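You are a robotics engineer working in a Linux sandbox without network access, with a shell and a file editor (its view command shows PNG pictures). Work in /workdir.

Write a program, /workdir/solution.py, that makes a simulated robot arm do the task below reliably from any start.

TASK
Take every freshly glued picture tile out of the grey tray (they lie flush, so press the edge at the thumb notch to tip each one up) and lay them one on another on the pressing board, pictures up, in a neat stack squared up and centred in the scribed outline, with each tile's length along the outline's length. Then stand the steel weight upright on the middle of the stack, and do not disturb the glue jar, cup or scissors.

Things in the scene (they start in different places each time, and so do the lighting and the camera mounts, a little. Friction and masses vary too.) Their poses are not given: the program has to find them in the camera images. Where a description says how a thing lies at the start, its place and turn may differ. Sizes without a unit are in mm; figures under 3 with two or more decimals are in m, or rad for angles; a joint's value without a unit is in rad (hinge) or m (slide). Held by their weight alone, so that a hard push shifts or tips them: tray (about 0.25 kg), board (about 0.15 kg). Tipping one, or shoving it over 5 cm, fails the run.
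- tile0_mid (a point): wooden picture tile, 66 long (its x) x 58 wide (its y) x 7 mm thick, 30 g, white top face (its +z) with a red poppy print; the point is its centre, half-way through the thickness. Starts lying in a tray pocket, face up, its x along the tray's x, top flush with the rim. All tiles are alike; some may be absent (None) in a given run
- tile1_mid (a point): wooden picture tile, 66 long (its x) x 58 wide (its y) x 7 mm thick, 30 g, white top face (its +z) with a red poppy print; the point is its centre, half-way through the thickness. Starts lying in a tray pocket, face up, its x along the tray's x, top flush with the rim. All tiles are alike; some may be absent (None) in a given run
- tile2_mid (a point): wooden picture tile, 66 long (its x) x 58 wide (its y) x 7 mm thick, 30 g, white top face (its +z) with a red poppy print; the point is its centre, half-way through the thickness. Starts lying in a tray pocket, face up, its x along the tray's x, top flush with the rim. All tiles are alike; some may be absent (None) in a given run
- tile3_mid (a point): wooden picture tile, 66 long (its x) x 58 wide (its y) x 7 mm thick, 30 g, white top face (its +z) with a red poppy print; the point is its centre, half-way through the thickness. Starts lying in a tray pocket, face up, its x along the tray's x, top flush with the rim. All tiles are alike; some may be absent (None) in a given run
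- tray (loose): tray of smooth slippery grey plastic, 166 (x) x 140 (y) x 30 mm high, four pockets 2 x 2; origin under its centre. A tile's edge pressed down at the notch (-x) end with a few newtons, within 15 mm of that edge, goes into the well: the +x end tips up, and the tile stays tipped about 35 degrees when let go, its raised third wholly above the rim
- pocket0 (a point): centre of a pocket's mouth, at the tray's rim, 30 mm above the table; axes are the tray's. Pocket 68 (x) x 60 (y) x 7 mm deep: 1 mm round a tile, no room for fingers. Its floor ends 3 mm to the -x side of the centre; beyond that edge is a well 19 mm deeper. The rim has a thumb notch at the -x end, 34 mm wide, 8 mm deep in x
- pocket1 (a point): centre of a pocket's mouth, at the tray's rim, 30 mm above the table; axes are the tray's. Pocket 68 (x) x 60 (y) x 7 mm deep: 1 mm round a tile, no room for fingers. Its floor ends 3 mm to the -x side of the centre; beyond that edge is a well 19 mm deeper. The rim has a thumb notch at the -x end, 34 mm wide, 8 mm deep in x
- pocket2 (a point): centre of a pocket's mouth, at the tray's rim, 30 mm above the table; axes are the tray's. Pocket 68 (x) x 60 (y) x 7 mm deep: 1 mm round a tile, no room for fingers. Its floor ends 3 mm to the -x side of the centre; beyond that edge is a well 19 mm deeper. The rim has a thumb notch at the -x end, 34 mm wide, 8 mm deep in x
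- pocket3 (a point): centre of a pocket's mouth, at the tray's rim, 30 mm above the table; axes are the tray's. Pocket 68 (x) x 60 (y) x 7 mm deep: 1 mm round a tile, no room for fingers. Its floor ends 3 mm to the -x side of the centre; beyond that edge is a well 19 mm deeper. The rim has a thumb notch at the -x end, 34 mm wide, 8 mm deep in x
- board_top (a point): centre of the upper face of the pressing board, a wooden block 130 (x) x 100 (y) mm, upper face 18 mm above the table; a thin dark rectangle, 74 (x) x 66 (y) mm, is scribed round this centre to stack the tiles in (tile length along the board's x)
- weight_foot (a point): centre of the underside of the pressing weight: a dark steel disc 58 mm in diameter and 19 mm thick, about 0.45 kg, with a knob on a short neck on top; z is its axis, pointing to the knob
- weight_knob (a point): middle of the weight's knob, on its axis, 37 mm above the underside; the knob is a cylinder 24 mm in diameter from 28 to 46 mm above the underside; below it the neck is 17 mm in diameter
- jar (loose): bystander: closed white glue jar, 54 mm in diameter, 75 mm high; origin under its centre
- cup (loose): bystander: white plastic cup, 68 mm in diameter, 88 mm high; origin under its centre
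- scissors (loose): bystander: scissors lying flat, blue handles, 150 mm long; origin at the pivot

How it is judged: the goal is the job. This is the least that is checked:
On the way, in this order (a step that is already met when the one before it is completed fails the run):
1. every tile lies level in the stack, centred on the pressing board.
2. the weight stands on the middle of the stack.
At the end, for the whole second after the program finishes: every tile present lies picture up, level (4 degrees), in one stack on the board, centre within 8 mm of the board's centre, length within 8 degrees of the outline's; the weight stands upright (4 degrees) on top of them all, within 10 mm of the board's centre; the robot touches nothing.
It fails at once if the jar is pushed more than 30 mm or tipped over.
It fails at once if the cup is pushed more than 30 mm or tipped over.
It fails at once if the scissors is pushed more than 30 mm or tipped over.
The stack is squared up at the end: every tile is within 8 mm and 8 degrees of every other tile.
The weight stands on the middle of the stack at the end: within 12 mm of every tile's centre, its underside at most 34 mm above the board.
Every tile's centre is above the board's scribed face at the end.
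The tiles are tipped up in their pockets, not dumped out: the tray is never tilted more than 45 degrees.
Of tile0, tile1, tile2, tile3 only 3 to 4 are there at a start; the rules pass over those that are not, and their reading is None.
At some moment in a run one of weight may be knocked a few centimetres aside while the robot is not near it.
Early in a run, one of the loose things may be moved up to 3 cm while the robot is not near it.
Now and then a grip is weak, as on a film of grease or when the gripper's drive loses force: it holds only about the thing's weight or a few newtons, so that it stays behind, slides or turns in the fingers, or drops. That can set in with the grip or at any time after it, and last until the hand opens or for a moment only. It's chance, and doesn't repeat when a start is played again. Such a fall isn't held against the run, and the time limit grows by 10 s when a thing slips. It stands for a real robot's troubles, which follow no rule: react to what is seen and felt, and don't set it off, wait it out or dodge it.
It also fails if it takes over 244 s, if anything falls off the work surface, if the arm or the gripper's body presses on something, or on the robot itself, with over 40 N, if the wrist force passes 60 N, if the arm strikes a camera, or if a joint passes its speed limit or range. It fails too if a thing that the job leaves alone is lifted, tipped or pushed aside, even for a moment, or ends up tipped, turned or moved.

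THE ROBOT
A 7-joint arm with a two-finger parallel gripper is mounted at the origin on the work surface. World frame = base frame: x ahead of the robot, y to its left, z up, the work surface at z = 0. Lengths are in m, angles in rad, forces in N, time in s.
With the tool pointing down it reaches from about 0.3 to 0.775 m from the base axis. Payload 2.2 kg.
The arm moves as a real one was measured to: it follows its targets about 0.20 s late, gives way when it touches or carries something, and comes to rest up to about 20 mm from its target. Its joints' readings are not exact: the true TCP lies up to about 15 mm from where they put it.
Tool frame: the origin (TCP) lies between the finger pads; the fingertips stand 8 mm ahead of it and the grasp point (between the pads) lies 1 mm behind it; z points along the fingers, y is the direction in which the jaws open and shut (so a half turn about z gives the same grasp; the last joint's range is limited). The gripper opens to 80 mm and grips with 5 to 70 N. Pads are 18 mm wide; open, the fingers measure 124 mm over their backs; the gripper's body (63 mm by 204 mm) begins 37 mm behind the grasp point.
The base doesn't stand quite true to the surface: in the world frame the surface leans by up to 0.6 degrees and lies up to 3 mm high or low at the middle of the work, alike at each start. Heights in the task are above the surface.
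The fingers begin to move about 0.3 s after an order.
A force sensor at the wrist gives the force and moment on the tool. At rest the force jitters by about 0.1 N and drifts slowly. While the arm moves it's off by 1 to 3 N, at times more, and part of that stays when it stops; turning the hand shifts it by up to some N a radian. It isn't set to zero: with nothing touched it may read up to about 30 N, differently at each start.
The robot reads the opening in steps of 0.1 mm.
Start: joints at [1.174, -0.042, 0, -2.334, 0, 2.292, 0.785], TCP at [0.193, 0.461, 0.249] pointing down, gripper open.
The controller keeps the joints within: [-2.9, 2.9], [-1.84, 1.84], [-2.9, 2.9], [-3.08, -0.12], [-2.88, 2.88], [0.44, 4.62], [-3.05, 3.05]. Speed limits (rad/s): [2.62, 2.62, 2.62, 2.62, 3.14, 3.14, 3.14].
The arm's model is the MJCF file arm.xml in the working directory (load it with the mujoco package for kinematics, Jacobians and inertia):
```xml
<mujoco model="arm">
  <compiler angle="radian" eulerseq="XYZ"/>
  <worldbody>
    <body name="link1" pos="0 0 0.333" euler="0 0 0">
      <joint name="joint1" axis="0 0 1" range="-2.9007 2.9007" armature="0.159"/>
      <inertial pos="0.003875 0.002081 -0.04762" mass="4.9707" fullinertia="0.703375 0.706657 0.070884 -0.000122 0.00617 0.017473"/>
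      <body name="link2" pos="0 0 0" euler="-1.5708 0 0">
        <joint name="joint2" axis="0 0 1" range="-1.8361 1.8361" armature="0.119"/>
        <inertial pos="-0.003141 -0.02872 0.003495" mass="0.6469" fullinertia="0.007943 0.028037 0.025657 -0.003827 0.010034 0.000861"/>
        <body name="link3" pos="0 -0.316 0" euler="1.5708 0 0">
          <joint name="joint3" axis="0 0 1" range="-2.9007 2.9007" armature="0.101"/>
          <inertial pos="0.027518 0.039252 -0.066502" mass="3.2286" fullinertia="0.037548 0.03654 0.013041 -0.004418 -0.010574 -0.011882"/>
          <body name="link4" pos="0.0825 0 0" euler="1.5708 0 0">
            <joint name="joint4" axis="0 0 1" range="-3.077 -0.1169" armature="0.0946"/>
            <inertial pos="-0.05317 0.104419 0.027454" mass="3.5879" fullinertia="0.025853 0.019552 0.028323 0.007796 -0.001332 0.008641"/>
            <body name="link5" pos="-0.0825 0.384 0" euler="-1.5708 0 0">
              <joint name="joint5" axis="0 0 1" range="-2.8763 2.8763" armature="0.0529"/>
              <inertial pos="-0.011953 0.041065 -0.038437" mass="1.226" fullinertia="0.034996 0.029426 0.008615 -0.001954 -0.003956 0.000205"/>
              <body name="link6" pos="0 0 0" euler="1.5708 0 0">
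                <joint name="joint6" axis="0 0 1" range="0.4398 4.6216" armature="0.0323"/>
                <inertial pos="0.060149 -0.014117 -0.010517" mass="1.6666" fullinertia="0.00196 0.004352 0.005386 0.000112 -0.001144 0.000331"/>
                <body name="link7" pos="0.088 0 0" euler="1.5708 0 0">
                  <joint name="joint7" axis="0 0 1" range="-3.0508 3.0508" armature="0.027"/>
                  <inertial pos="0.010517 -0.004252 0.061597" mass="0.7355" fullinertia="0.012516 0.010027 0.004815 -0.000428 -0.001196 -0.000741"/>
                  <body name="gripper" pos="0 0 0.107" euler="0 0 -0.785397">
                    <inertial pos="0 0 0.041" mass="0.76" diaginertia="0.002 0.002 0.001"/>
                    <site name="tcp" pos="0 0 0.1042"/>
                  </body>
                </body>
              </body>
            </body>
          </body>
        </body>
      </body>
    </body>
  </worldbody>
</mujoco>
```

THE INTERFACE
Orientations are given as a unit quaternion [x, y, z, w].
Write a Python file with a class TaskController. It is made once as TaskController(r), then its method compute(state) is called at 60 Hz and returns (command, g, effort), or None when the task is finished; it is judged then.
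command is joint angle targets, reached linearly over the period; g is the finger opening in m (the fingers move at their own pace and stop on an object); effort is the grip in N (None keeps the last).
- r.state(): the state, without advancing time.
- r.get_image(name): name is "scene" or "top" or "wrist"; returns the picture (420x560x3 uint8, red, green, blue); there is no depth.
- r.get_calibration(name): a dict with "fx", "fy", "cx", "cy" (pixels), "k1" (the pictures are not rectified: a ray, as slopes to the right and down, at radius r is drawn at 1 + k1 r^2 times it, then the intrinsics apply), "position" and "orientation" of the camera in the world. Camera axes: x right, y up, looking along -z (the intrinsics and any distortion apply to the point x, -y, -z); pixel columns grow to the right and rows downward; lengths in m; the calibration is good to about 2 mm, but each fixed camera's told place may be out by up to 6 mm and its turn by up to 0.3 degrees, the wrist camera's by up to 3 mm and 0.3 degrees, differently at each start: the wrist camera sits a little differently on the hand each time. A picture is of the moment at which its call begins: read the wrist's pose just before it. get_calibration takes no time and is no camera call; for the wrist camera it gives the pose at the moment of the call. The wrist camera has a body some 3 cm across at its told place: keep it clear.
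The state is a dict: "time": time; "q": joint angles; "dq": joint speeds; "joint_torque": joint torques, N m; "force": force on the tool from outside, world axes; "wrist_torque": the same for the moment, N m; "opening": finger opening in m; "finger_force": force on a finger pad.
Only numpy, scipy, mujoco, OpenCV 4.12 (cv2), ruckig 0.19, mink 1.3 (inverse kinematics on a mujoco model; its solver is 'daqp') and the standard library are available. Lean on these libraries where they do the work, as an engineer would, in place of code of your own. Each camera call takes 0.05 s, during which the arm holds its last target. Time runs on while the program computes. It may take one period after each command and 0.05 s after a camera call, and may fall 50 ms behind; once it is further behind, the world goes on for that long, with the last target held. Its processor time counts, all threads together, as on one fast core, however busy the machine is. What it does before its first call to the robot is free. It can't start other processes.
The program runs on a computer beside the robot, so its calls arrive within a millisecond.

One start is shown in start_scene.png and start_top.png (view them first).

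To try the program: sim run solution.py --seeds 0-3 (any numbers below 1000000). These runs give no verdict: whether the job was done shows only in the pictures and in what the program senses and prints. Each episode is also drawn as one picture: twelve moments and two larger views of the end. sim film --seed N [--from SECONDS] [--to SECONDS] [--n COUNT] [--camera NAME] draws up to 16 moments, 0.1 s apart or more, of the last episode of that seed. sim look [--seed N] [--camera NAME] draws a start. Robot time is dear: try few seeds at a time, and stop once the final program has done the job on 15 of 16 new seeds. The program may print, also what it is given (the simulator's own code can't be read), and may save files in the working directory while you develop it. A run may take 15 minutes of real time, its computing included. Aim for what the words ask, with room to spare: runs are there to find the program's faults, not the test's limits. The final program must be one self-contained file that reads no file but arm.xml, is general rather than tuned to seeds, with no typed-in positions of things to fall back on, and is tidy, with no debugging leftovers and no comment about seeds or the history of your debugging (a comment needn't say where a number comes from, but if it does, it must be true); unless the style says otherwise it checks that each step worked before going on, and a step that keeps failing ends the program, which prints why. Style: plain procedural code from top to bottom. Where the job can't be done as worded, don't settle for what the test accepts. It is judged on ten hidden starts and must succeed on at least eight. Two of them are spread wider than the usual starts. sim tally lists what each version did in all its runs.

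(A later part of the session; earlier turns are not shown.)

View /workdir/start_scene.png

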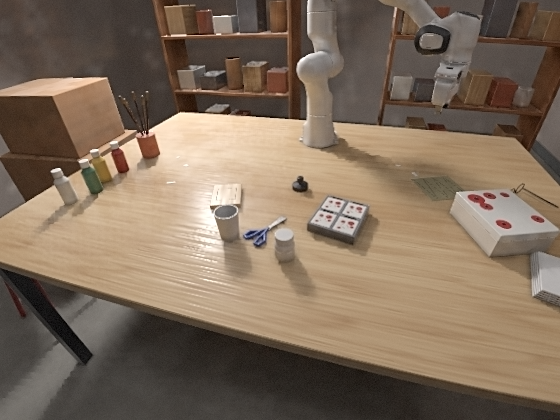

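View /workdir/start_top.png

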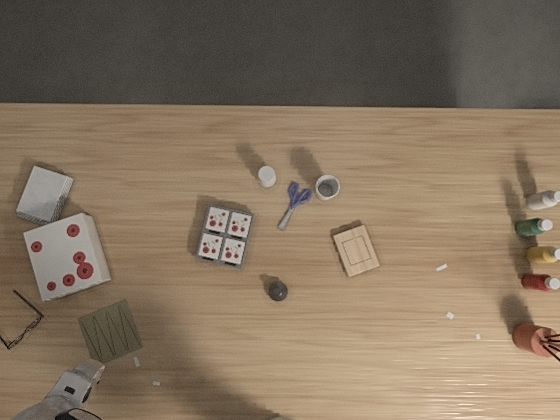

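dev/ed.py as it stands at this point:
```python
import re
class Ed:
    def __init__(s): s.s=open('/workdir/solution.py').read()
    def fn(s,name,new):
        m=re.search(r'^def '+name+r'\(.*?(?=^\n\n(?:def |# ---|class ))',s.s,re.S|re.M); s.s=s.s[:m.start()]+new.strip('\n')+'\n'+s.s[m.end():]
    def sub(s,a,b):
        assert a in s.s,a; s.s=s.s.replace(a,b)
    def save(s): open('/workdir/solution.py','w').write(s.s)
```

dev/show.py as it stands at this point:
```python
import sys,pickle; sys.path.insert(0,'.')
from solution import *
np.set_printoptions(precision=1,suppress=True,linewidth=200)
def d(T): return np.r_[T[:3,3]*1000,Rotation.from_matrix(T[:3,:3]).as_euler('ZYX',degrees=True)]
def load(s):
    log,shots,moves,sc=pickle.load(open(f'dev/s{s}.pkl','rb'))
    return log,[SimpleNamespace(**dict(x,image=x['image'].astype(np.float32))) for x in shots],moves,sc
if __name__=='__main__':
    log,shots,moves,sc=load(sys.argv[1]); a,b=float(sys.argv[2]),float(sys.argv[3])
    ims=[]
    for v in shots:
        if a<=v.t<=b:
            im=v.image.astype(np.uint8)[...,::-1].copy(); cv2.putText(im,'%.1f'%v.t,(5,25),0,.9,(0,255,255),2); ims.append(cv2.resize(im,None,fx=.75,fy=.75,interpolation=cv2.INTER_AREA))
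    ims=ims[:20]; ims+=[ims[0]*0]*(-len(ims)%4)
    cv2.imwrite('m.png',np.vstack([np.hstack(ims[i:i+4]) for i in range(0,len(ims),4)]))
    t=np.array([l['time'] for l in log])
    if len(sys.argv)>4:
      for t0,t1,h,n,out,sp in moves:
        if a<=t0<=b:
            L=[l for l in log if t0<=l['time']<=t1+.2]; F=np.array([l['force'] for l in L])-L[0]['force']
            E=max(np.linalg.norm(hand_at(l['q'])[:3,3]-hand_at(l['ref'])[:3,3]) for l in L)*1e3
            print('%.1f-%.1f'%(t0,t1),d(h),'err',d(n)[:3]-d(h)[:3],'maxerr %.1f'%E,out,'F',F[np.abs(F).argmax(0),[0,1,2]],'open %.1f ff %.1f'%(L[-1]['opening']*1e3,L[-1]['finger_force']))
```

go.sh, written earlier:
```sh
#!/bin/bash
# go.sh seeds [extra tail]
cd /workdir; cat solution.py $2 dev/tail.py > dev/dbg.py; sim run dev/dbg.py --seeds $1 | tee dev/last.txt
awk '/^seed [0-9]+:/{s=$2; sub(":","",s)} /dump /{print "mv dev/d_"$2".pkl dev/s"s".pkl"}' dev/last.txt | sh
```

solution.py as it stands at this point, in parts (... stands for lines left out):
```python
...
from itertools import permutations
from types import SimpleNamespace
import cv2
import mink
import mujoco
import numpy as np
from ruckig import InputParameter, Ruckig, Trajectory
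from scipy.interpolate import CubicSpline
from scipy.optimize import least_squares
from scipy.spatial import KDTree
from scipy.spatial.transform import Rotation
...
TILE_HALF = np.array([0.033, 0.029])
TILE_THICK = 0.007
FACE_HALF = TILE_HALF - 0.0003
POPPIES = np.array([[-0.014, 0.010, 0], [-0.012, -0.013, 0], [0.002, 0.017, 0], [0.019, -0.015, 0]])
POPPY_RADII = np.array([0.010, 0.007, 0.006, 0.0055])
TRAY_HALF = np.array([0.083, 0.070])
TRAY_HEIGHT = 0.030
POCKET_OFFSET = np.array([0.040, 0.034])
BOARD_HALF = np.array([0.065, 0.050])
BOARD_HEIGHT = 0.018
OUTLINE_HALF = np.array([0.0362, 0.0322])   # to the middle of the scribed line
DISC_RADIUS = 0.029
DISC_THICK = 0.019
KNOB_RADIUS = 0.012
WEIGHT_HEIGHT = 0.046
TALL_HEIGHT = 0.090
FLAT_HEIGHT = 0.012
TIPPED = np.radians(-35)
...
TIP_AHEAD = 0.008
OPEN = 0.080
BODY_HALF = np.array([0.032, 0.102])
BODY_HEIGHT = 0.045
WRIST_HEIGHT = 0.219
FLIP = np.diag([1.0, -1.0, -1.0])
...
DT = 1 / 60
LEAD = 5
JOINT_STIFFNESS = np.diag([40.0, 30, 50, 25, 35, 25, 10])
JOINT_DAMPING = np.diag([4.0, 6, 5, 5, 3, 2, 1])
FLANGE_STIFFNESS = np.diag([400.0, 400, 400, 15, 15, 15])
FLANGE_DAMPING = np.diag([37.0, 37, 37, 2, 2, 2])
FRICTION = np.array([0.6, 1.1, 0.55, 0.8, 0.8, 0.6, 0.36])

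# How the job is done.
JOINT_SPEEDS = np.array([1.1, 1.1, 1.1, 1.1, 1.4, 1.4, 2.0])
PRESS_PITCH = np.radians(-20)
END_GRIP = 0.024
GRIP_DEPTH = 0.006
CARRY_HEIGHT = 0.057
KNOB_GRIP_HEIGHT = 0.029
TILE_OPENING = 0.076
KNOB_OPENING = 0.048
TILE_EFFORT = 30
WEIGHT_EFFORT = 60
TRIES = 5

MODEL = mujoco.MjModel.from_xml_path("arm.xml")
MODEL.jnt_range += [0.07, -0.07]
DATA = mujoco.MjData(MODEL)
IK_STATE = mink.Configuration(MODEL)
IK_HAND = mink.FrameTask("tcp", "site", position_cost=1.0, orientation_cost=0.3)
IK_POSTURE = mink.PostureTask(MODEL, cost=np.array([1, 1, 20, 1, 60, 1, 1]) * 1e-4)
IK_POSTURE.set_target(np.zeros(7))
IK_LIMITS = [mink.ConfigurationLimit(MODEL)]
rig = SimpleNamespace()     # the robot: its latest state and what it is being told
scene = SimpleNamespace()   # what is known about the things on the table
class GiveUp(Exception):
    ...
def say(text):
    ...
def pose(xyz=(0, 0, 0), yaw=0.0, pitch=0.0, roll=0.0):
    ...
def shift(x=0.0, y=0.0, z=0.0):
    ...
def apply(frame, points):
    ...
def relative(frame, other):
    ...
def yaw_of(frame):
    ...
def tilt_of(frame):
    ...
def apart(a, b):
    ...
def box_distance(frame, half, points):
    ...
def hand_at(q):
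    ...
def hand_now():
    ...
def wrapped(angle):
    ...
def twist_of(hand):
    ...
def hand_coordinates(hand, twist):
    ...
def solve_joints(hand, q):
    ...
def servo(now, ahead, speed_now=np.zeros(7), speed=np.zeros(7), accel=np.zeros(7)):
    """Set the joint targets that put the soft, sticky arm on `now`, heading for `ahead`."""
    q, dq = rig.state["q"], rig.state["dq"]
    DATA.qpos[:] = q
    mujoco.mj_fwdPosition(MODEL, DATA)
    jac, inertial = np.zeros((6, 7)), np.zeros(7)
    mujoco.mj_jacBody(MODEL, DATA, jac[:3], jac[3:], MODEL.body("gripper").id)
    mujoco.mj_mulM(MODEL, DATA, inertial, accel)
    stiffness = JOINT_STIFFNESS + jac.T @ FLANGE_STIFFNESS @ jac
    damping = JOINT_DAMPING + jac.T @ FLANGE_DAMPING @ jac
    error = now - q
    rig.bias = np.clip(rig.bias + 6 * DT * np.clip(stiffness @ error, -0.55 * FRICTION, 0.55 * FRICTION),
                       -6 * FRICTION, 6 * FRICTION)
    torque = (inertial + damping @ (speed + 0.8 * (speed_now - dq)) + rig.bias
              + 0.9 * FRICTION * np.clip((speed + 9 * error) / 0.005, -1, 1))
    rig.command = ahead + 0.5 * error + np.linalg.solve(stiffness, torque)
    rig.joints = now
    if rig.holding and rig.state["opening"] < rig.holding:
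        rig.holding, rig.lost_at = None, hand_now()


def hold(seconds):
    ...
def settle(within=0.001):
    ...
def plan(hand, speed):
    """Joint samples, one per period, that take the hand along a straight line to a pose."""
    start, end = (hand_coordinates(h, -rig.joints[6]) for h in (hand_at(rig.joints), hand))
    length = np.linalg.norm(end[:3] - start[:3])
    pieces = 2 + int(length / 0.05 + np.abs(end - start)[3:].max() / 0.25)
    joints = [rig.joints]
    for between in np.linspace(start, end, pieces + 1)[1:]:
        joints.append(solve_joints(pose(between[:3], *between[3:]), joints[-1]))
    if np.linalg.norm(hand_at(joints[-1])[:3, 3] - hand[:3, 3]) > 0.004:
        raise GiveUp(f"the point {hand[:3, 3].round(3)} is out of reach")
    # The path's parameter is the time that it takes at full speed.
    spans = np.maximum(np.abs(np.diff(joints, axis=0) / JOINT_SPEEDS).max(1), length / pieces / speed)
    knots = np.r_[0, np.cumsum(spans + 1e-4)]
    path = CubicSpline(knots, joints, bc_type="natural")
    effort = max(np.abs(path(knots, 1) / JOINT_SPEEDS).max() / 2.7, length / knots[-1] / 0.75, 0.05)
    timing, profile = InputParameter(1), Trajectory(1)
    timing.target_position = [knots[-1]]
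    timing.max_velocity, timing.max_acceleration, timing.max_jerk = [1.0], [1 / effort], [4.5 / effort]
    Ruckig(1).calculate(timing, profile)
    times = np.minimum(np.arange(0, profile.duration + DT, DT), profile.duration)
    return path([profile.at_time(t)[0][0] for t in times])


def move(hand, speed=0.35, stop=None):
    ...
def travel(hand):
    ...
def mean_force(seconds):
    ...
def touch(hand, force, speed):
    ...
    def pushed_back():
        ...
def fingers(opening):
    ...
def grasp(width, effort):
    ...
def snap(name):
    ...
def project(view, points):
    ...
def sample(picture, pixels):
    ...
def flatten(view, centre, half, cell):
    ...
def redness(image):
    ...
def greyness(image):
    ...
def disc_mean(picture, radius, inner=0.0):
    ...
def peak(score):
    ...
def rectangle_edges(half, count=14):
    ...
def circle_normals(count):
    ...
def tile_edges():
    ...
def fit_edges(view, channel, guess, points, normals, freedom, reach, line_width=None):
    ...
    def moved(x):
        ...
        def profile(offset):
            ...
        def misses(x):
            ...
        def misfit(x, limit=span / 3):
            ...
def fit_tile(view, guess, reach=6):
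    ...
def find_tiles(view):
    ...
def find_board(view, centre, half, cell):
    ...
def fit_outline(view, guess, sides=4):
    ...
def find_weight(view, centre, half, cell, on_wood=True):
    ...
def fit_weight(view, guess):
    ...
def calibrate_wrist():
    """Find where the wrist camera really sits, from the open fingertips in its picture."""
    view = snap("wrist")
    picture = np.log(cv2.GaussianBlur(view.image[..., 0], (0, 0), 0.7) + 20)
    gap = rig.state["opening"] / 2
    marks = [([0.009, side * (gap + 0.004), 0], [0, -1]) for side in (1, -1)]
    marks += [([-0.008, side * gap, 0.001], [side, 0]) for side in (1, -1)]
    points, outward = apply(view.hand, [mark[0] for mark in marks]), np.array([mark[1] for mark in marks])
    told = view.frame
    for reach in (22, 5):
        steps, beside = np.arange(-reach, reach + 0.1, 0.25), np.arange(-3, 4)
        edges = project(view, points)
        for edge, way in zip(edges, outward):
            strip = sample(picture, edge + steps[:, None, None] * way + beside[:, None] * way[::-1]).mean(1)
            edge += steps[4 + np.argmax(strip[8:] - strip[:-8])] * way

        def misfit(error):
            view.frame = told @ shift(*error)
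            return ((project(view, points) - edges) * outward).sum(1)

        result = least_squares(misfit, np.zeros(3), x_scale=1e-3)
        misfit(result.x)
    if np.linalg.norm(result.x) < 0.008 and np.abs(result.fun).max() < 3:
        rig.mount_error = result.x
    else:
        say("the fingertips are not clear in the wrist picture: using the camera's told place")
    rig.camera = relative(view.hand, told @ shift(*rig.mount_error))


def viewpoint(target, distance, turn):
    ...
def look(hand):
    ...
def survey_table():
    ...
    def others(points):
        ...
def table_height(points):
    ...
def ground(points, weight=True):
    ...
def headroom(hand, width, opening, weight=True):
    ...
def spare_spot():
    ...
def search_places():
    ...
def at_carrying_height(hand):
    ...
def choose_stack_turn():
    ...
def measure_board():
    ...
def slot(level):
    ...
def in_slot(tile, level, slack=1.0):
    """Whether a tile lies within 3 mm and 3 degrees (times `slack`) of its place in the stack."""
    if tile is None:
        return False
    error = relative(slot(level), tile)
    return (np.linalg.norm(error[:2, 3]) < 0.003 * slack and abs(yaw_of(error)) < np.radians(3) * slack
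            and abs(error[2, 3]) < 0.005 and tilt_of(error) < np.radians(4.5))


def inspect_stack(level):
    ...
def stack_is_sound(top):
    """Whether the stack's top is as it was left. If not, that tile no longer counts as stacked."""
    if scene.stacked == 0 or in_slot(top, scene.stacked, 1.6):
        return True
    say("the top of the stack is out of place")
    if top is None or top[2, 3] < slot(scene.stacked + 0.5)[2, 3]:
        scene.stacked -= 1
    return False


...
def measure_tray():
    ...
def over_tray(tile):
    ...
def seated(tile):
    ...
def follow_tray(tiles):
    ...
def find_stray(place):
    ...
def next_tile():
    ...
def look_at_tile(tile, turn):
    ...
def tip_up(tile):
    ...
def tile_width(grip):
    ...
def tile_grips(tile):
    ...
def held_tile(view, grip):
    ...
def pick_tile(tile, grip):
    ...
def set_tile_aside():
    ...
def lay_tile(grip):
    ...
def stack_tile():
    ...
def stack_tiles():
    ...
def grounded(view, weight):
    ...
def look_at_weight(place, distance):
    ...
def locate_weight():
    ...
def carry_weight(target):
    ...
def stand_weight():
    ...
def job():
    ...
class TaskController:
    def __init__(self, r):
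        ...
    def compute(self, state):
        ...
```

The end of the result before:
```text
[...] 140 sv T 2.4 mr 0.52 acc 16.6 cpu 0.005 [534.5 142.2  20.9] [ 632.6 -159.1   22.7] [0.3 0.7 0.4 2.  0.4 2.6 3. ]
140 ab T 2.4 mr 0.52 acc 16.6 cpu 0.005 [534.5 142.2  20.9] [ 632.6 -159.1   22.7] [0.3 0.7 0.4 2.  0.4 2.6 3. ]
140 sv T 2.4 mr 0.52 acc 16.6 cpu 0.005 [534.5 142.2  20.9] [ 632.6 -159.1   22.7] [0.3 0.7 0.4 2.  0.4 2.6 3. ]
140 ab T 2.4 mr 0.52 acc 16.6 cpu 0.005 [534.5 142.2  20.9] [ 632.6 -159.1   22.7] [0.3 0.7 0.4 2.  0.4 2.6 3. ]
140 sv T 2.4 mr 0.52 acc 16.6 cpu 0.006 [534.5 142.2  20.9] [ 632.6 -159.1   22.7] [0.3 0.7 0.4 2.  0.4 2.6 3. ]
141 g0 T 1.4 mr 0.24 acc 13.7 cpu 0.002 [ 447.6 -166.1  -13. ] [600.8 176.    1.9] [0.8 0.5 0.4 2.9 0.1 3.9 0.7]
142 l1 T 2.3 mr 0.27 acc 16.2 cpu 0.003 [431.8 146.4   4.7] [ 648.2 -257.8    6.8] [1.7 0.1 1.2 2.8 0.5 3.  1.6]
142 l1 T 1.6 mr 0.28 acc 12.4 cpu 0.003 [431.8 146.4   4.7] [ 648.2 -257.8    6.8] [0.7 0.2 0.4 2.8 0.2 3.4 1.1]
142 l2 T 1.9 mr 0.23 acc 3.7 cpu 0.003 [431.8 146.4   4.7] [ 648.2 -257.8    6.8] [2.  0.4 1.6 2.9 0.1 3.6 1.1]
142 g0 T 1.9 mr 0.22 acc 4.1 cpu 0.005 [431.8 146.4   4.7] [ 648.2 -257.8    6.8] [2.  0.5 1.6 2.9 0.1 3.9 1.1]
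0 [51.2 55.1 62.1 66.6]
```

```bash
cd /workdir; python - <<'E'
import sys,re; sys.path.insert(0,'dev')
from ed import Ed
e=Ed()
e.sub('''    times = np.minimum(np.arange(0, profile.duration + DT, DT), profile.duration)
    return path([profile.at_time(t)[0][0] for t in times])
''','''
    def samples(step):
        times = np.minimum(np.arange(0, profile.duration + 3 * step, step), profile.duration)
        return path([profile.at_time(t)[0][0] for t in times])

    sharpest = np.abs(np.diff(samples(DT), 2, axis=0)).max() / DT ** 2
    return samples(DT / np.sqrt(max(sharpest / 8, 1)))
''')
e.sub("MODEL.jnt_range += [0.07, -0.07]","JOINT_RANGE = MODEL.jnt_range.copy()\nMODEL.jnt_range += [0.15, -0.15]")
e.sub("rig.command = ahead + 0.5 * error + np.linalg.solve(stiffness, torque)","rig.command = np.clip(ahead + 0.5 * error + np.linalg.solve(stiffness, torque), *JOINT_RANGE.T)")
e.save()
t=open('dev/kin.py').read().replace("or acc>12","or acc>12 or (Q<JOINT_RANGE[:,0]+.05).any() or (Q>JOINT_RANGE[:,1]-.05).any()")
open('dev/kin.py','w').write(t)
E
python dev/kin.py 1| tail -20;python dev/kin.py 0| tail -20; dev/go.sh 21,30
```

```text
30 l2 T 2.1 mr 0.21 acc 4.2 cpu 0.003 [ 424.2 -102.9  -29.2] [527.8 211.2  24.2] [1.6 0.4 1.7 2.9 0.1 3.7 1.1]
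30 g0 T 3.1 mr 0.20 acc 8.1 cpu 0.004 [ 424.2 -102.9  -29.2] [527.8 211.2  24.2] [1.6 0.5 1.7 2.9 0.5 4.  1.2]
30 g T 0.6 mr 0.20 acc 1.5 cpu 0.001 [ 424.2 -102.9  -29.2] [527.8 211.2  24.2] [0.2 0.6 0.4 2.9 0.1 4.  1.2]
108 l2 T 1.9 mr 0.23 acc 3.7 cpu 0.003 [431.5 143.3  33.5] [ 580.2 -222.8   -8.2] [1.3 0.4 1.5 2.9 0.  3.6 0.5]
108 g0 T 1.8 mr 0.22 acc 4.5 cpu 0.003 [431.5 143.3  33.5] [ 580.2 -222.8   -8.2] [1.3 0.5 1.5 2.9 0.1 3.9 0.5]
0 [52.8 57.5 64.5 68.3]
130 b T 5.4 mr 0.23 acc 8.1 cpu 0.008 [432.9 248.5 -36.5] [ 433.7 -299.3   -6.5] [1.2 0.6 0.3 2.9 0.3 2.5 0.8]
139 b T 5.5 mr 0.22 acc 8.0 cpu 0.008 [476.5 183.3  35.8] [ 420.5 -313.6  -10.4] [1.2 0.7 0.7 2.9 0.6 2.5 0.8]
142 l2 T 2.0 mr 0.23 acc 3.7 cpu 0.002 [431.8 146.4   4.7] [ 648.2 -257.8    6.8] [2.  0.4 1.6 2.9 0.1 3.6 1.1]
142 g0 T 1.9 mr 0.22 acc 4.1 cpu 0.002 [431.8 146.4   4.7] [ 648.2 -257.8    6.8] [2.  0.5 1.6 2.9 0.1 3.9 1.1]
0 [52.9 56.8 65.  71.2]
seed 21: ran (103.74 s, 0.74 s of it while the program computed)
  peaks (forces smoothed over 0.04 s; joint_speed as a share of its limit): {'wrist_N': 6.4, 'joint_speed': 0.43}
  printed:
      26.6 s  slot 1 [0.6, 1.0, 1.0, -0.1, -1.5, -2.1]
      26.6 s  1 of 4 tiles stacked
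      47.2 s  slot 2 [1.1, 0.8, 1.2, 0.3, -1.6, -1.6]
      47.2 s  2 of 4 tiles stacked
      67.9 s  slot 3 [1.2, 0.8, 1.1, 0.8, -1.6, -1.2]
      67.9 s  3 of 4 tiles stacked
      88.6 s  slot 4 [0.7, 1.7, 0.8, -0.0, -1.2, -1.3]
      88.6 s  4 of 4 tiles stacked
     102.1 s  done: the weight stands on the stack
    weight err [-1.8, -3.4, 28.0] turn 0.0 min shares {'outline': 0.89, 'weight': 0.79, 'held': 0.67}
    dump 2150720 mount [ 0.02 -0.17  3.02]
seed 30: ran (201.13 s, 0.82 s of it while the program computed)
  peaks (forces smoothed over 0.04 s; joint_speed as a share of its limit): {'wrist_N': 7.5, 'joint_speed': 0.65}
  printed:
      29.9 s  slot 1 [-2.2, 0.4, 0.7, -0.1, 0.6, 1.2]
      29.9 s  1 of 4 tiles stacked
      55.0 s  slot 2 [-2.7, 0.1, 0.4, -0.1, 0.9, 1.0]
      55.0 s  2 of 4 tiles stacked
      80.9 s  slot 3 [-3.6, -0.9, 0.4, 0.3, 1.1, 1.0]
      80.9 s  the tile did not land in its place
      89.9 s  the top of the stack is out of place
      96.5 s  the stack needs putting right first
     112.1 s  slot 2 [-1.4, -0.6, 7.5, -0.2, 1.1, 0.8]
     112.1 s  the tile did not land in its place
     121.2 s  the top of the stack is out of place
     128.0 s  the stack needs putting right first
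     143.6 s  slot 2 [-1.8, -0.5, 0.3, 0.3, 1.0, 1.0]
     143.6 s  2 of 4 tiles stacked
     159.5 s  slot 3 [-1.9, -0.5, 0.6, -0.0, 1.2, 0.9]
     159.5 s  3 of 4 tiles stacked
     186.1 s  slot 4 [-2.3, -0.4, 0.5, 0.1, 1.2, 1.0]
     186.1 s  4 of 4 tiles stacked
     199.4 s  done: the weight stands on the stack
    weight err [-1.8, -2.1, 28.0] turn 180.0 min shares {'outline': 0.46, 'weight': 0.85, 'held': 0.72}
    dump 2151325 mount [-0.39 -2.19  0.3 ]
seed 21 drawn, picture: /workdir/pics/film_6_21.png
seed 30 drawn, picture: /workdir/pics/film_6_30.png
2 run
```

```bash
cd /workdir; python dev/show.py 30 20 130 m | awk -F- '$1>18 && $1<32 || $1>74 && $1<98'; python -c "
import sys; sys.path.insert(0,'dev')
from show import *
log,shots,moves,sc=load(30)
for n in sc['notes']:
    if n[1] in('outline','held') and n[0]<125 or 89<n[0]<90: print(n)
"; python dev/show.py 30 73 125
```

View /workdir/m.png

```text
21.0-21.9 [ 647.1 -182.9   58.    -3.4   -0.    -0. ] err [ 0.4  0.2 -0.2] maxerr 0.9 False F [-1.4 -0.8  0.7] open 57.7 ff 30.0
21.9-24.3 [ 661.  -207.7   59.5  176.7    0.     0. ] err [-0.1 -0.3 -0. ] maxerr 1.5 False F [-2.1 -1.6  1.3] open 57.7 ff 30.0
24.3-25.1 [ 661.  -207.7   29.6  176.7    0.    -0.2] err [ 0.  -0.1 -0.3] maxerr 1.5 False F [ 0.6 -0.8 -0.8] open 57.7 ff 30.0
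25.2-25.9 [ 661.  -207.7   18.6  176.7    0.    -0.2] err [ 0.3 -0.2  5.9] maxerr 1.3 True F [-2.8  1.2  4.8] open 57.7 ff 30.1
25.9-26.2 [ 661.3 -207.9   25.   176.7    0.1   -0.2] err [ 0.1 -0.  -0.3] maxerr 0.3 False F [ 1.4 -0.9 -3. ] open 57.7 ff 30.0
26.8-27.6 [ 661.  -207.7   59.5  176.7    0.     0. ] err [0.  0.4 0.5] maxerr 1.5 False F [-0.5 -0.5 -1.7] open 72.3 ff 0.0
27.6-29.9 [ 648.3 -179.    59.5   -3.1   -0.    -0. ] err [0.1 0.5 0. ] maxerr 0.8 False F [-1.6  2.4 -1.6] open 72.3 ff 0.0
29.9-30.9 [ 606.  -179.    59.5   -3.1    0.     0. ] err [-0.3  0.1  0.5] maxerr 2.6 False F [1.1 0.5 0.8] open 72.3 ff 0.0
30.9-32.7 [544.1 158.7 179.4   7.1   0.    0. ] err [-0.6  0.5  0.3] maxerr 2.2 False F [-1.1 -2.1  1.3] open 72.3 ff 0.0
75.2-75.9 [ 662.9 -207.4   42.1  176.8   -0.3   -0.2] err [-0.3 -0.8 -0.1] maxerr 1.7 False F [ 0.8 -0.3  1.2] open 57.7 ff 30.0
76.4-77.0 [ 662.9 -207.4   31.1  176.8   -0.3   -0.2] err [0.3 0.  7.1] maxerr 0.5 True F [-1.1  0.4  3.5] open 57.7 ff 30.0
77.0-77.3 [ 663.2 -207.3   38.7  176.8   -0.2   -0.2] err [ 0.4  0.4 -0.3] maxerr 0.6 False F [ 0.7  0.3 -1.9] open 57.7 ff 30.1
77.8-78.5 [ 662.9 -207.4   59.5  176.8    0.     0. ] err [-0.1 -0.2  0.3] maxerr 1.1 False F [ 0.7 -0.6  0.8] open 72.3 ff 0.0
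78.5-80.9 [ 648.4 -179.1   59.5   -2.9   -0.    -0. ] err [0.1 0.4 0. ] maxerr 0.7 False F [1.4 2.2 1.1] open 72.3 ff 0.0
80.9-82.2 [ 685.1 -215.9  197.2    0.     0.     0. ] err [-0.4 -0.3  1. ] maxerr 3.2 False F [ 1.3  0.8 -2. ] open 72.3 ff 0.0
82.2-83.8 [ 681.7 -174.1  104.3  -92.9   -2.6    1. ] err [-0.   0.6 -0.2] maxerr 2.3 False F [ 1.1 -1.7  1.1] open 80.0 ff 0.0
83.8-84.9 [ 688.5 -210.6   53.5  -92.6   -2.7    0.7] err [ 0.  -0.9 -0.6] maxerr 1.3 False F [-0.7  0.9 -1.3] open 80.0 ff 0.0
85.0-86.0 [ 688.7 -211.4   37.5  -92.6   -2.7    0.7] err [ 0. -0. -0.] maxerr 0.8 False F [ 0.4 -0.4  0.8] open 80.0 ff 0.0
86.6-87.6 [ 688.7 -212.    73.5  -92.6   -2.7    0.7] err [-0.1  0.   0.5] maxerr 2.6 False F [ 0.7  0.5 -1.7] open 65.7 ff 30.0
87.6-88.2 [ 688.6 -212.    59.5  -92.6    0.     0. ] err [-0.8 -0.2  0.3] maxerr 2.0 False F [-0.5  0.5  1.1] open 65.7 ff 30.0
88.3-89.9 [ 648.5 -179.2   59.5   -2.8   -0.    -0. ] err [-0.5  0.   0.4] maxerr 1.9 False F [ 1.2  1.5 -0.9] open 65.7 ff 30.0
89.9-90.8 [ 648.  -179.1  109.3   -2.3    0.     0. ] err [-0.1  0.2  0.6] maxerr 0.9 False F [-0.6 -0.5 -1.1] open 65.7 ff 30.0
90.8-92.0 [ 520.  -180.   109.2  -19.1   14.3   -0. ] err [-0.7 -0.1  1.1] maxerr 1.6 False F [-1.5 -0.9 -1.8] open 65.7 ff 30.0
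92.0-92.9 [ 520.  -180.    72.2  -19.1   14.3   -0. ] err [ 0.1 -0.2 -0.6] maxerr 1.7 False F [-0.7 -0.5  1.4] open 65.7 ff 30.0
93.0-95.1 [ 529.4 -183.3    8.2  -19.1   14.3   -0. ] err [-0.9  0.5  8.7] maxerr 1.3 True F [-1.7  1.6  6.2] open 65.7 ff 30.0
95.6-96.5 [ 528.4 -182.8   56.6  -19.1   14.3    0. ] err [-0.2  0.   0.7] maxerr 1.8 False F [1.1 0.5 1.4] open 80.0 ff 0.0
96.5-97.9 [ 684.9 -215.9  197.2    0.     0.     0. ] err [ 0.7 -0.6 -0.1] maxerr 2.3 False F [-1.9  1.   1.3] open 80.0 ff 0.0
97.9-99.5 [ 491.8 -182.6   78.8  -19.5   -0.7   -1.7] err [-0.8  0.5  1.7] maxerr 3.0 False F [-2.   1.5  1.3] open 80.0 ff 0.0
(3.8917, 'outline', [683.3, -213.2, 19.0, -3.4, -0.0, -0.0], [0.7, -0.4, 1.0, -1.4, -0.0, -0.0], np.float64(1.0))
(18.5417, 'held', [619.2, 145.6, 56.3, 8.3, 0.4, 0.1], [0.4, 0.0, -1.3, 0.1, 0.1, 0.1], np.float64(0.77))
(21.9083, 'outline', [684.8, -209.0, 20.5, -3.1, -0.0, -0.0], [1.2, 4.3, 1.5, 0.4, -0.0, -0.0], np.float64(0.86))
(21.9083, 'held', [647.3, -182.7, 57.7, -3.3, -0.2, 0.1], [-0.2, 0.0, -0.1, 0.1, -0.2, 0.1], np.float64(0.8))
(29.9083, 'outline', [684.8, -209.0, 20.5, -2.9, -0.0, -0.0], [0.0, -0.0, 0.0, 0.1, 0.0, -0.0], np.float64(1.0))
(29.9083, 'outline', [684.8, -209.0, 20.5, -2.9, -0.0, -0.0], [-2.2, 0.4, 0.0, 0.1, -0.0, -0.0], np.float64(1.0))
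(44.625, 'held', [539.7, 138.1, 56.8, 8.8, 1.2, 0.1], [-0.3, -0.1, -1.1, 0.1, 0.9, 0.1], np.float64(0.88))
(47.3417, 'outline', [684.8, -209.0, 20.5, -3.0, -0.0, -0.0], [-0.0, 0.0, -0.0, -0.0, 0.0, -0.0], np.float64(1.0))
(47.3417, 'outline', [684.8, -209.0, 20.5, -3.0, 0.0, -0.0], [-2.3, 0.5, 0.0, 0.1, 0.0, -0.0], np.float64(1.0))
(47.3417, 'held', [650.1, -178.5, 60.5, -2.9, -1.2, 0.1], [1.4, 0.5, 1.3, 0.1, -1.2, 0.1], np.float64(0.84))
(55.025, 'outline', [684.9, -209.0, 20.5, -3.0, -0.0, -0.0], [0.1, 0.0, 0.0, 0.0, 0.0, -0.0], np.float64(1.0))
(55.025, 'outline', [684.9, -209.0, 20.5, -3.0, 0.0, -0.0], [-2.7, 0.1, 0.0, 0.1, 0.0, -0.0], np.float64(1.0))
(69.3917, 'held', [612.0, 216.3, 56.7, 8.4, 1.1, 0.1], [0.4, -0.1, -1.3, 0.1, 0.8, 0.1], np.float64(0.77))
(72.8417, 'outline', [685.0, -209.0, 20.5, -2.9, -0.0, -0.0], [0.0, 0.0, -0.0, 0.0, 0.0, -0.0], np.float64(1.0))
(72.8417, 'outline', [685.0, -209.0, 20.5, -2.9, 0.0, -0.0], [-2.7, 0.2, -0.0, 0.1, 0.0, -0.0], np.float64(1.0))
(72.8417, 'held', [650.4, -178.4, 60.7, -2.8, -0.5, 0.1], [1.4, 0.5, 1.4, 0.1, -0.5, 0.1], np.float64(0.77))
(80.8583, 'outline', [685.1, -209.0, 20.5, -2.8, -0.0, -0.0], [0.2, -0.0, 0.0, 0.1, 0.0, 0.0], np.float64(1.0))
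(80.8583, 'outline', [688.8, -209.2, 20.5, -2.9, -0.0, 0.0], [-0.0, -0.9, 0.0, -0.4, -0.0, 0.0], np.float64(0.46))
(88.3083, 'held', [688.0, -210.5, 58.0, -92.6, 1.6, -0.0], [-1.9, -0.1, -1.2, 0.0, 1.5, -0.0], np.float64(0.89))
(89.8583, 'tile', [646.1, -179.0, 64.6, -92.6, -0.0, -0.6], [0.0, 1.8, 1.3, 0.3, 1.9, 4.4], np.float64(0.76))
(89.8583, 'tile', [687.0, -210.1, 28.2, 177.8, 0.5, 1.1], [0.5, 0.3, -0.9, 0.4, 0.1, 1.9], np.float64(0.84))
(89.8583, 'outline', [684.9, -209.0, 20.5, -3.1, -0.0, -0.0], [-0.2, 0.0, -0.0, -0.3, 0.0, -0.0], np.float64(0.96))
(89.8583, 'outline', [684.9, -209.0, 20.5, -3.1, 0.0, -0.0], [-2.1, 1.0, 0.0, -0.9, 0.0, -0.0], np.float64(0.96))
(89.8583, 'held', [647.9, -179.0, 59.8, -2.3, -0.6, -0.0], [-0.1, 0.1, -0.1, -0.1, -0.6, -0.0], np.float64(0.72))
(104.7417, 'held', [529.2, -181.1, 58.5, -18.8, -0.0, 0.0], [-0.5, 0.0, -0.9, 0.0, -0.0, 0.1], np.float64(0.76))
(105.975, 'outline', [684.8, -208.9, 20.5, -3.0, -0.0, -0.0], [-0.1, 0.0, 0.0, 0.1, 0.0, -0.0], np.float64(0.96))
(105.975, 'outline', [684.8, -208.9, 20.5, -3.0, 0.0, -0.0], [-2.1, 1.1, 0.0, -0.9, 0.0, -0.0], np.float64(0.96))
(105.975, 'held', [649.6, -178.8, 58.7, -3.1, 0.1, 0.1], [-0.0, -0.0, -0.1, -0.1, 0.0, 0.0], np.float64(0.77))
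(112.1417, 'outline', [685.1, -209.0, 20.5, -2.8, -0.0, -0.0], [0.2, -0.0, 0.0, 0.2, -0.0, 0.0], np.float64(0.96))
(112.1417, 'outline', [685.1, -209.0, 20.5, -2.8, 0.0, -0.0], [-1.4, -0.6, 0.0, 0.2, 0.0, -0.0], np.float64(0.96))
(119.625, 'held', [686.1, -209.6, 55.1, -93.1, 1.8, 0.0], [-3.0, -0.1, -4.0, 0.0, 1.8, 0.0], np.float64(0.88))
(121.175, 'outline', [684.9, -209.0, 20.5, -3.0, -0.0, -0.0], [-0.1, -0.0, -0.0, -0.2, 0.0, -0.0], np.float64(1.0))
(121.175, 'outline', [684.9, -209.0, 20.5, -3.0, 0.0, -0.0], [-2.7, -2.3, -0.0, -0.0, 0.0, -0.0], np.float64(1.0))
(121.175, 'held', [647.6, -179.1, 59.6, -2.2, -0.9, -0.1], [-0.4, 0.1, -0.3, 0.0, -0.9, -0.1], np.float64(0.88))
```

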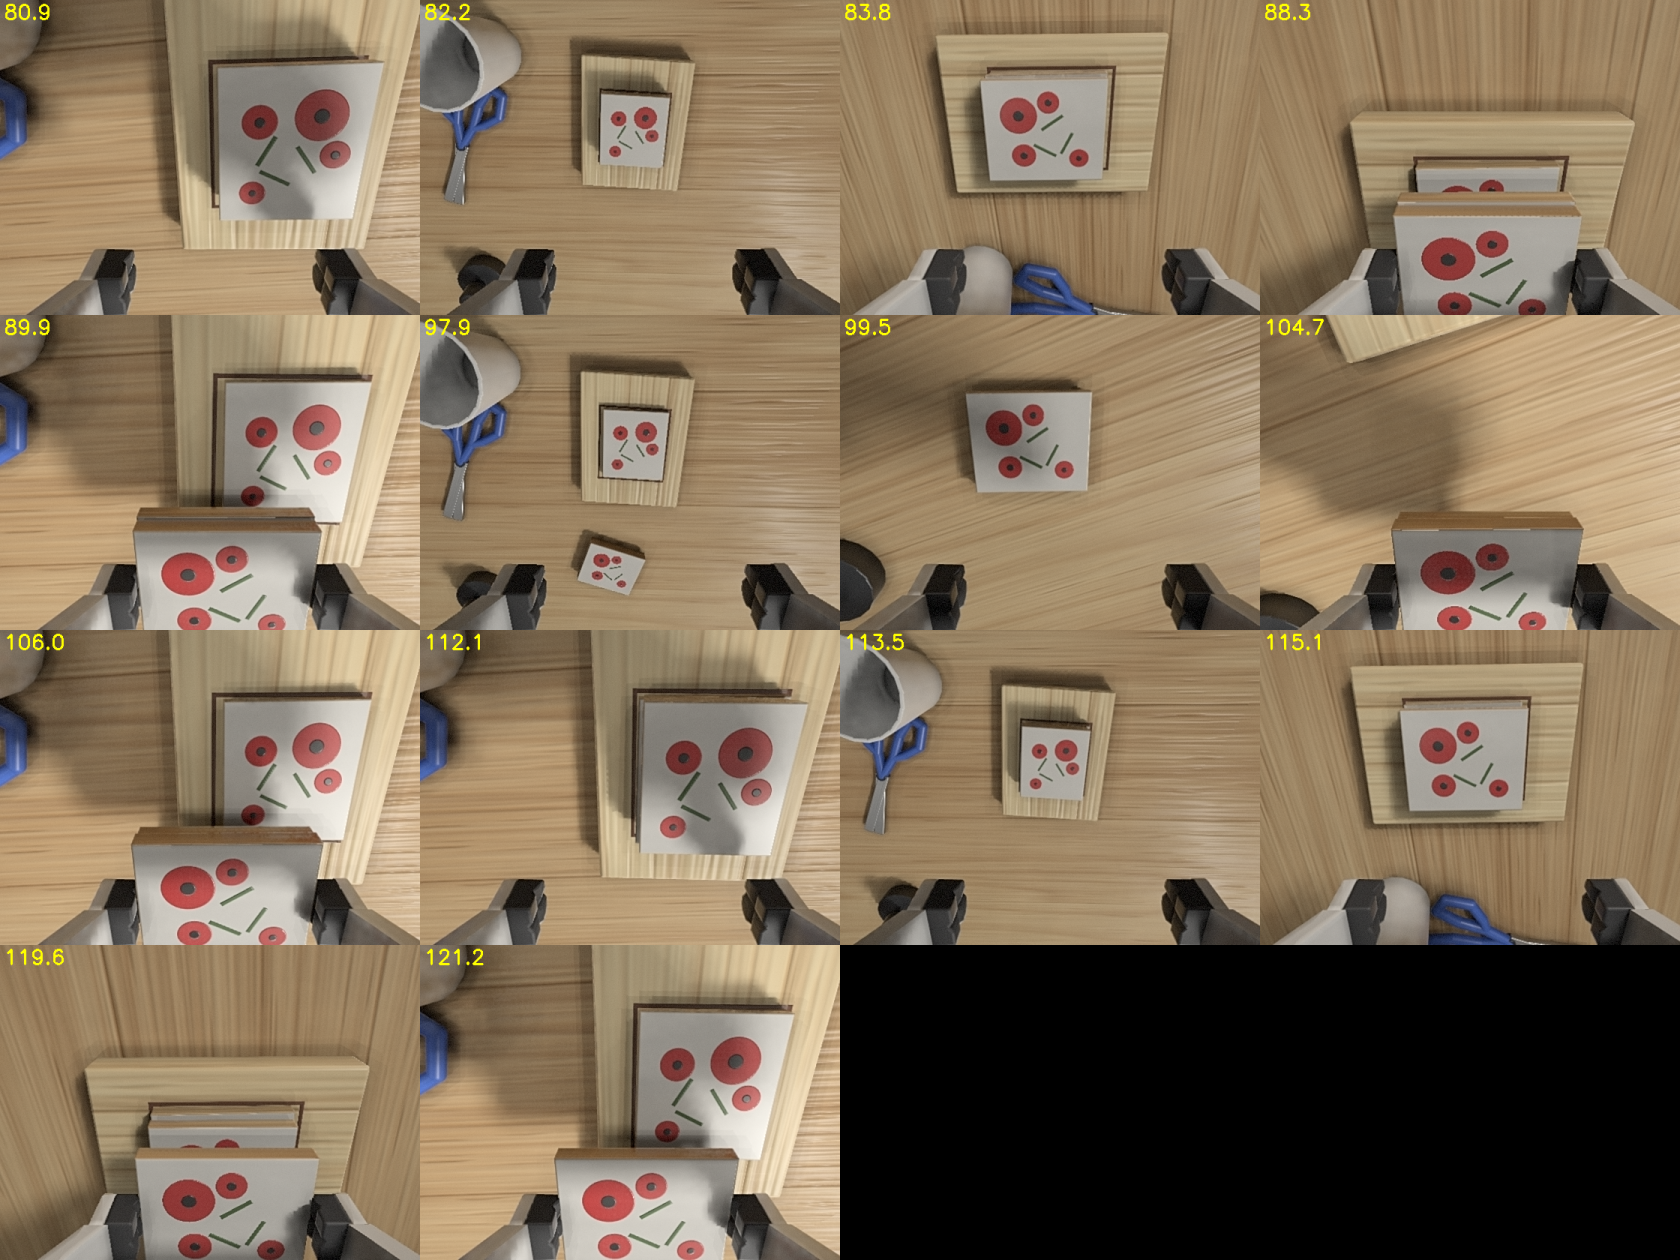

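```bash
cd /workdir; cat > dev/cal_tail.py <<'E'


def job():
    scene.stacked, scene.strays = 0, []
    survey_table(); choose_stack_turn()
    yield from hold(0.4)
    calibrate_wrist()
    yield from measure_board()
    out = []
    for yaw in (0, np.pi):
        v = yield from look(viewpoint(scene.board, 0.15, pose(yaw=yaw_of(scene.board) + yaw)))
        b, s = fit_outline(v, scene.board)
        v = yield from look(viewpoint(b, 0.15, pose(yaw=yaw_of(scene.board) + yaw)))
        b, s = fit_outline(v, b); out.append(b)
        rig.opening = 0.02
        yield from move(b @ pose([0, 0, 0.01], yaw))
        yield from touch(b @ pose([0, 0, -0.005], yaw), 1.5, 0.005)
        print('yaw', yaw, 'contact', _d(relative(b, hand_now())))
        yield from move(b @ pose([0, 0, 0.04], yaw))
    print('flipped rel', _d(relative(*out)))
    yield from measure_tray()
    t = yield from next_tile()
    t = yield from look_at_tile(t, pose(yaw=yaw_of(t)))
    yield from move(t @ shift(0.015, 0, 0.01))
    yield from touch(t @ shift(0.015, 0, -0.005), 1.5, 0.005)
    print('tile contact', _d(relative(t, hand_now())))
E
dev/go.sh 3,7 dev/cal_tail.py
```

```text
seed 3: ran (23.89 s, 0.46 s of it while the program computed)
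  peaks (forces smoothed over 0.04 s; joint_speed as a share of its limit): {'wrist_N': 2.59, 'joint_speed': 0.64}
  printed:
    yaw 0 contact [0.0, -0.0, 4.3, 0.0, -0.0, -0.0]
    yaw 3.141592653589793 contact [-0.2, 0.3, 3.9, -180.0, -0.0, -0.0]
    flipped rel [1.2, -3.3, 0.4, 0.0, -0.0, -0.0]
    tile contact [15.2, -0.2, 2.7, -0.0, -0.0, -0.0]
    weight err [75.5, -285.4, -14.8] turn 0.0 min shares {'outline': 0.95, 'weight': -1.0, 'held': -1.0}
    dump 2152098 mount [-0.4  -0.91  3.22]
seed 7: ran (24.7 s, 0.47 s of it while the program computed)
  peaks (forces smoothed over 0.04 s; joint_speed as a share of its limit): {'wrist_N': 2.42, 'joint_speed': 0.65}
  printed:
    yaw 0 contact [0.1, -0.1, 4.0, -0.0, -0.0, 0.0]
    yaw 3.141592653589793 contact [0.1, -0.0, 3.5, 180.0, 0.0, -0.0]
    flipped rel [-0.1, -3.4, 0.4, 0.1, 0.0, -0.0]
    tile contact [15.3, 0.0, 2.4, -0.0, -0.0, -0.0]
    weight err [-46.2, -378.0, -16.4] turn 0.0 min shares {'outline': 0.98, 'weight': -1.0, 'held': -1.0}
    dump 2152099 mount [ 0.56 -1.12  2.16]
seed 3 drawn, picture: /workdir/pics/film_8_3.png
seed 7 drawn, picture: /workdir/pics/film_8_7.png
2 run
```

```bash
cd /workdir; python - <<'E'
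import sys,re; sys.path.insert(0,'dev')
from ed import Ed
e=Ed()
e.sub("[0.0362, 0.0322]","[0.036, 0.032]")
e.sub("[0.009, side * (gap + 0.004), 0]","[0.0084, side * (gap + 0.004), 0.0024]")
e.sub("[-0.008, side * gap, 0.001]","[-0.0086, side * gap, 0.0034]")
e.sub('''    marks = [([0.0084''','''    # The pads' front edges and their inner back corners, and the way out of the pad in the picture.
    marks = [([0.0084''')
e.sub("GRIP_DEPTH = 0.006","GRIP_DEPTH = 0.0055")
e.sub("within 3 mm and 3 degrees","within 3.5 mm and 3 degrees"); e.sub("< 0.003 * slack","< 0.0035 * slack"); e.sub("scene.stacked, 1.6)","scene.stacked, 1.4)")
e.save()
E
cat > dev/drop_tail.py <<'E'


import random as _rnd
_grasp, _TC0 = grasp, TaskController
_drop = SimpleNamespace(at=None, n=0)
def grasp(width, effort):
    ok = yield from _grasp(width, effort)
    if ok and _drop.n < 3 and _rnd.random() < (0.45 if width > .03 else 0.7):
        _drop.at, _drop.w = rig.state['time'] + _rnd.uniform(0, 6 if width > .03 else 3.5), width + 0.003
    return ok
class TaskController(_TC0):
    def compute(self, state):
        out = _TC0.compute(self, state)
        if out is not None and _drop.at is not None:
            if state['time'] > _drop.at + 0.3 or rig.opening > _drop.w:
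                _drop.at = None
            elif state['time'] > _drop.at:
                if state['time'] < _drop.at + 0.0165:
                    _drop.n += 1; say('INJECT drop at %s' % (hand_now()[:3, 3] * 1000).round())
                return out[0], _drop.w, out[2]
        return out
E
dev/go.sh 2,4,6,17 dev/drop_tail.py
```

```text
seed 2: ran (203.57 s, 1.25 s of it while the program computed)
  peaks (forces smoothed over 0.04 s; joint_speed as a share of its limit): {'wrist_N': 5.79, 'joint_speed': 0.55}
  printed:
      20.9 s  INJECT drop at [ 417. -271.   61.]
      27.7 s  slot 1 None
      27.7 s  the tile did not land in its place
      51.6 s  slot 1 [1.2, 1.0, -0.1, -0.4, -0.1, -1.8]
      51.6 s  1 of 4 tiles stacked
      65.2 s  INJECT drop at [612. 171.  63.]
      69.5 s  the tile slipped
      83.7 s  slot 2 [1.7, 0.2, 0.1, 0.2, -0.6, -2.0]
      83.7 s  2 of 4 tiles stacked
      99.8 s  the tile slipped
     109.9 s  INJECT drop at [485.  -2.  61.]
     112.7 s  the tile slipped
     123.7 s  the top of the stack is out of place
     130.6 s  the stack needs putting right first
     139.0 s  the top of the stack is out of place
     145.9 s  the stack needs putting right first
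     159.6 s  slot 2 [2.1, 0.5, 0.4, 0.3, -1.0, -2.0]
     159.6 s  2 of 4 tiles stacked
     173.6 s  slot 3 [1.9, 0.8, 0.1, 0.2, -0.4, -1.5]
     173.6 s  3 of 4 tiles stacked
     188.9 s  slot 4 [-0.2, 0.1, -0.0, 0.2, -0.0, -1.5]
     188.9 s  4 of 4 tiles stacked
     201.7 s  done: the weight stands on the stack
    weight err [-2.2, -2.0, 28.0] turn 0.0 min shares {'outline': 0.89, 'weight': 0.65, 'held': 0.2}
    dump 2154249 mount [-0.38 -1.39 -0.78]
seed 4: ran (164.42 s, 0.8 s of it while the program computed)
  peaks (forces smoothed over 0.04 s; joint_speed as a share of its limit): {'wrist_N': 12.14, 'joint_speed': 0.64}
  printed:
       0.7 s  the fingertips are not clear in the wrist picture: using the camera's told place
      18.2 s  INJECT drop at [543. 266.  38.]
      22.1 s  the tile slipped
      47.6 s  slot 1 [0.9, 0.0, 0.2, -0.6, -0.9, -1.7]
      47.6 s  1 of 3 tiles stacked
      59.5 s  INJECT drop at [ 582. -111.   60.]
      62.0 s  the tile slipped
      71.4 s  the top of the stack is out of place
      78.1 s  the stack needs putting right first
      85.3 s  INJECT drop at [ 492. -243.   18.]
      88.4 s  the tile slipped
     105.0 s  slot 1 [0.2, -0.2, 0.2, -0.1, -0.9, -1.6]
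     105.0 s  1 of 3 tiles stacked
     120.9 s  slot 2 [2.9, 1.4, -0.1, 0.2, -1.2, -1.7]
     120.9 s  2 of 3 tiles stacked
     142.1 s  slot 3 [0.9, 0.7, 0.1, 0.1, -1.1, -1.6]
     142.1 s  3 of 3 tiles stacked
     150.8 s  the weight slipped
     162.7 s  done: the weight stands on the stack
    weight err [-0.1, -2.6, 21.0] turn 0.0 min shares {'outline': 0.25, 'weight': 0.67, 'held': 0.09}
    dump 2153967 mount [0. 0. 0.]
seed 6: ran (125.24 s, 0.64 s of it while the program computed)
  peaks (forces smoothed over 0.04 s; joint_speed as a share of its limit): {'wrist_N': 6.34, 'joint_speed': 0.45}
  printed:
      26.5 s  slot 1 [1.8, 0.8, 0.7, -0.3, -0.8, -1.6]
      26.5 s  1 of 3 tiles stacked
      50.7 s  slot 2 [1.6, 1.4, 0.8, 0.5, -1.1, -1.3]
      50.7 s  2 of 3 tiles stacked
      68.5 s  INJECT drop at [ 636. -190.   57.]
      72.4 s  slot 3 [4.0, -8.6, 0.9, -12.4, -1.5, -1.3]
      72.4 s  the tile did not land in its place
      86.0 s  slot 3 [0.3, 1.1, 0.6, 0.2, -1.3, -1.4]
      86.0 s  3 of 3 tiles stacked
      93.3 s  INJECT drop at [476. -79.  89.]
      96.1 s  the weight slipped
     105.4 s  INJECT drop at [ 550. -129.   34.]
     107.7 s  the weight slipped
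     123.6 s  done: the weight stands on the stack
    weight err [-0.9, -2.5, 21.0] turn 0.0 min shares {'outline': 0.0, 'weight': 0.65, 'held': 0.66}
    dump 2153574 mount [-1.21  0.04  2.2 ]
seed 17: ran (107.62 s, 0.82 s of it while the program computed)
  peaks (forces smoothed over 0.04 s; joint_speed as a share of its limit): {'wrist_N': 6.37, 'joint_speed': 0.43}
  printed:
      28.6 s  slot 1 [0.8, 1.1, 0.4, 0.2, -0.9, -2.0]
      28.6 s  1 of 4 tiles stacked
      50.3 s  slot 2 [0.6, 1.2, 0.1, -0.2, -0.6, -1.7]
      50.3 s  2 of 4 tiles stacked
      71.8 s  slot 3 [1.3, 0.8, 0.4, 0.2, -1.0, -1.7]
      71.8 s  3 of 4 tiles stacked
      92.8 s  slot 4 [1.4, 1.2, 0.4, -0.3, -0.9, -1.7]
      92.8 s  4 of 4 tiles stacked
     106.0 s  done: the weight stands on the stack
    weight err [-1.7, -2.3, 28.0] turn 0.0 min shares {'outline': 1.0, 'weight': 0.77, 'held': 0.79}
    dump 2153477 mount [0.43 1.8  2.54]
seed 2 drawn, picture: /workdir/pics/film_12_2.png
seed 4 drawn, picture: /workdir/pics/film_12_4.png
seed 6 drawn, picture: /workdir/pics/film_12_6.png
seed 17 drawn, picture: /workdir/pics/film_12_17.png
4 run
```

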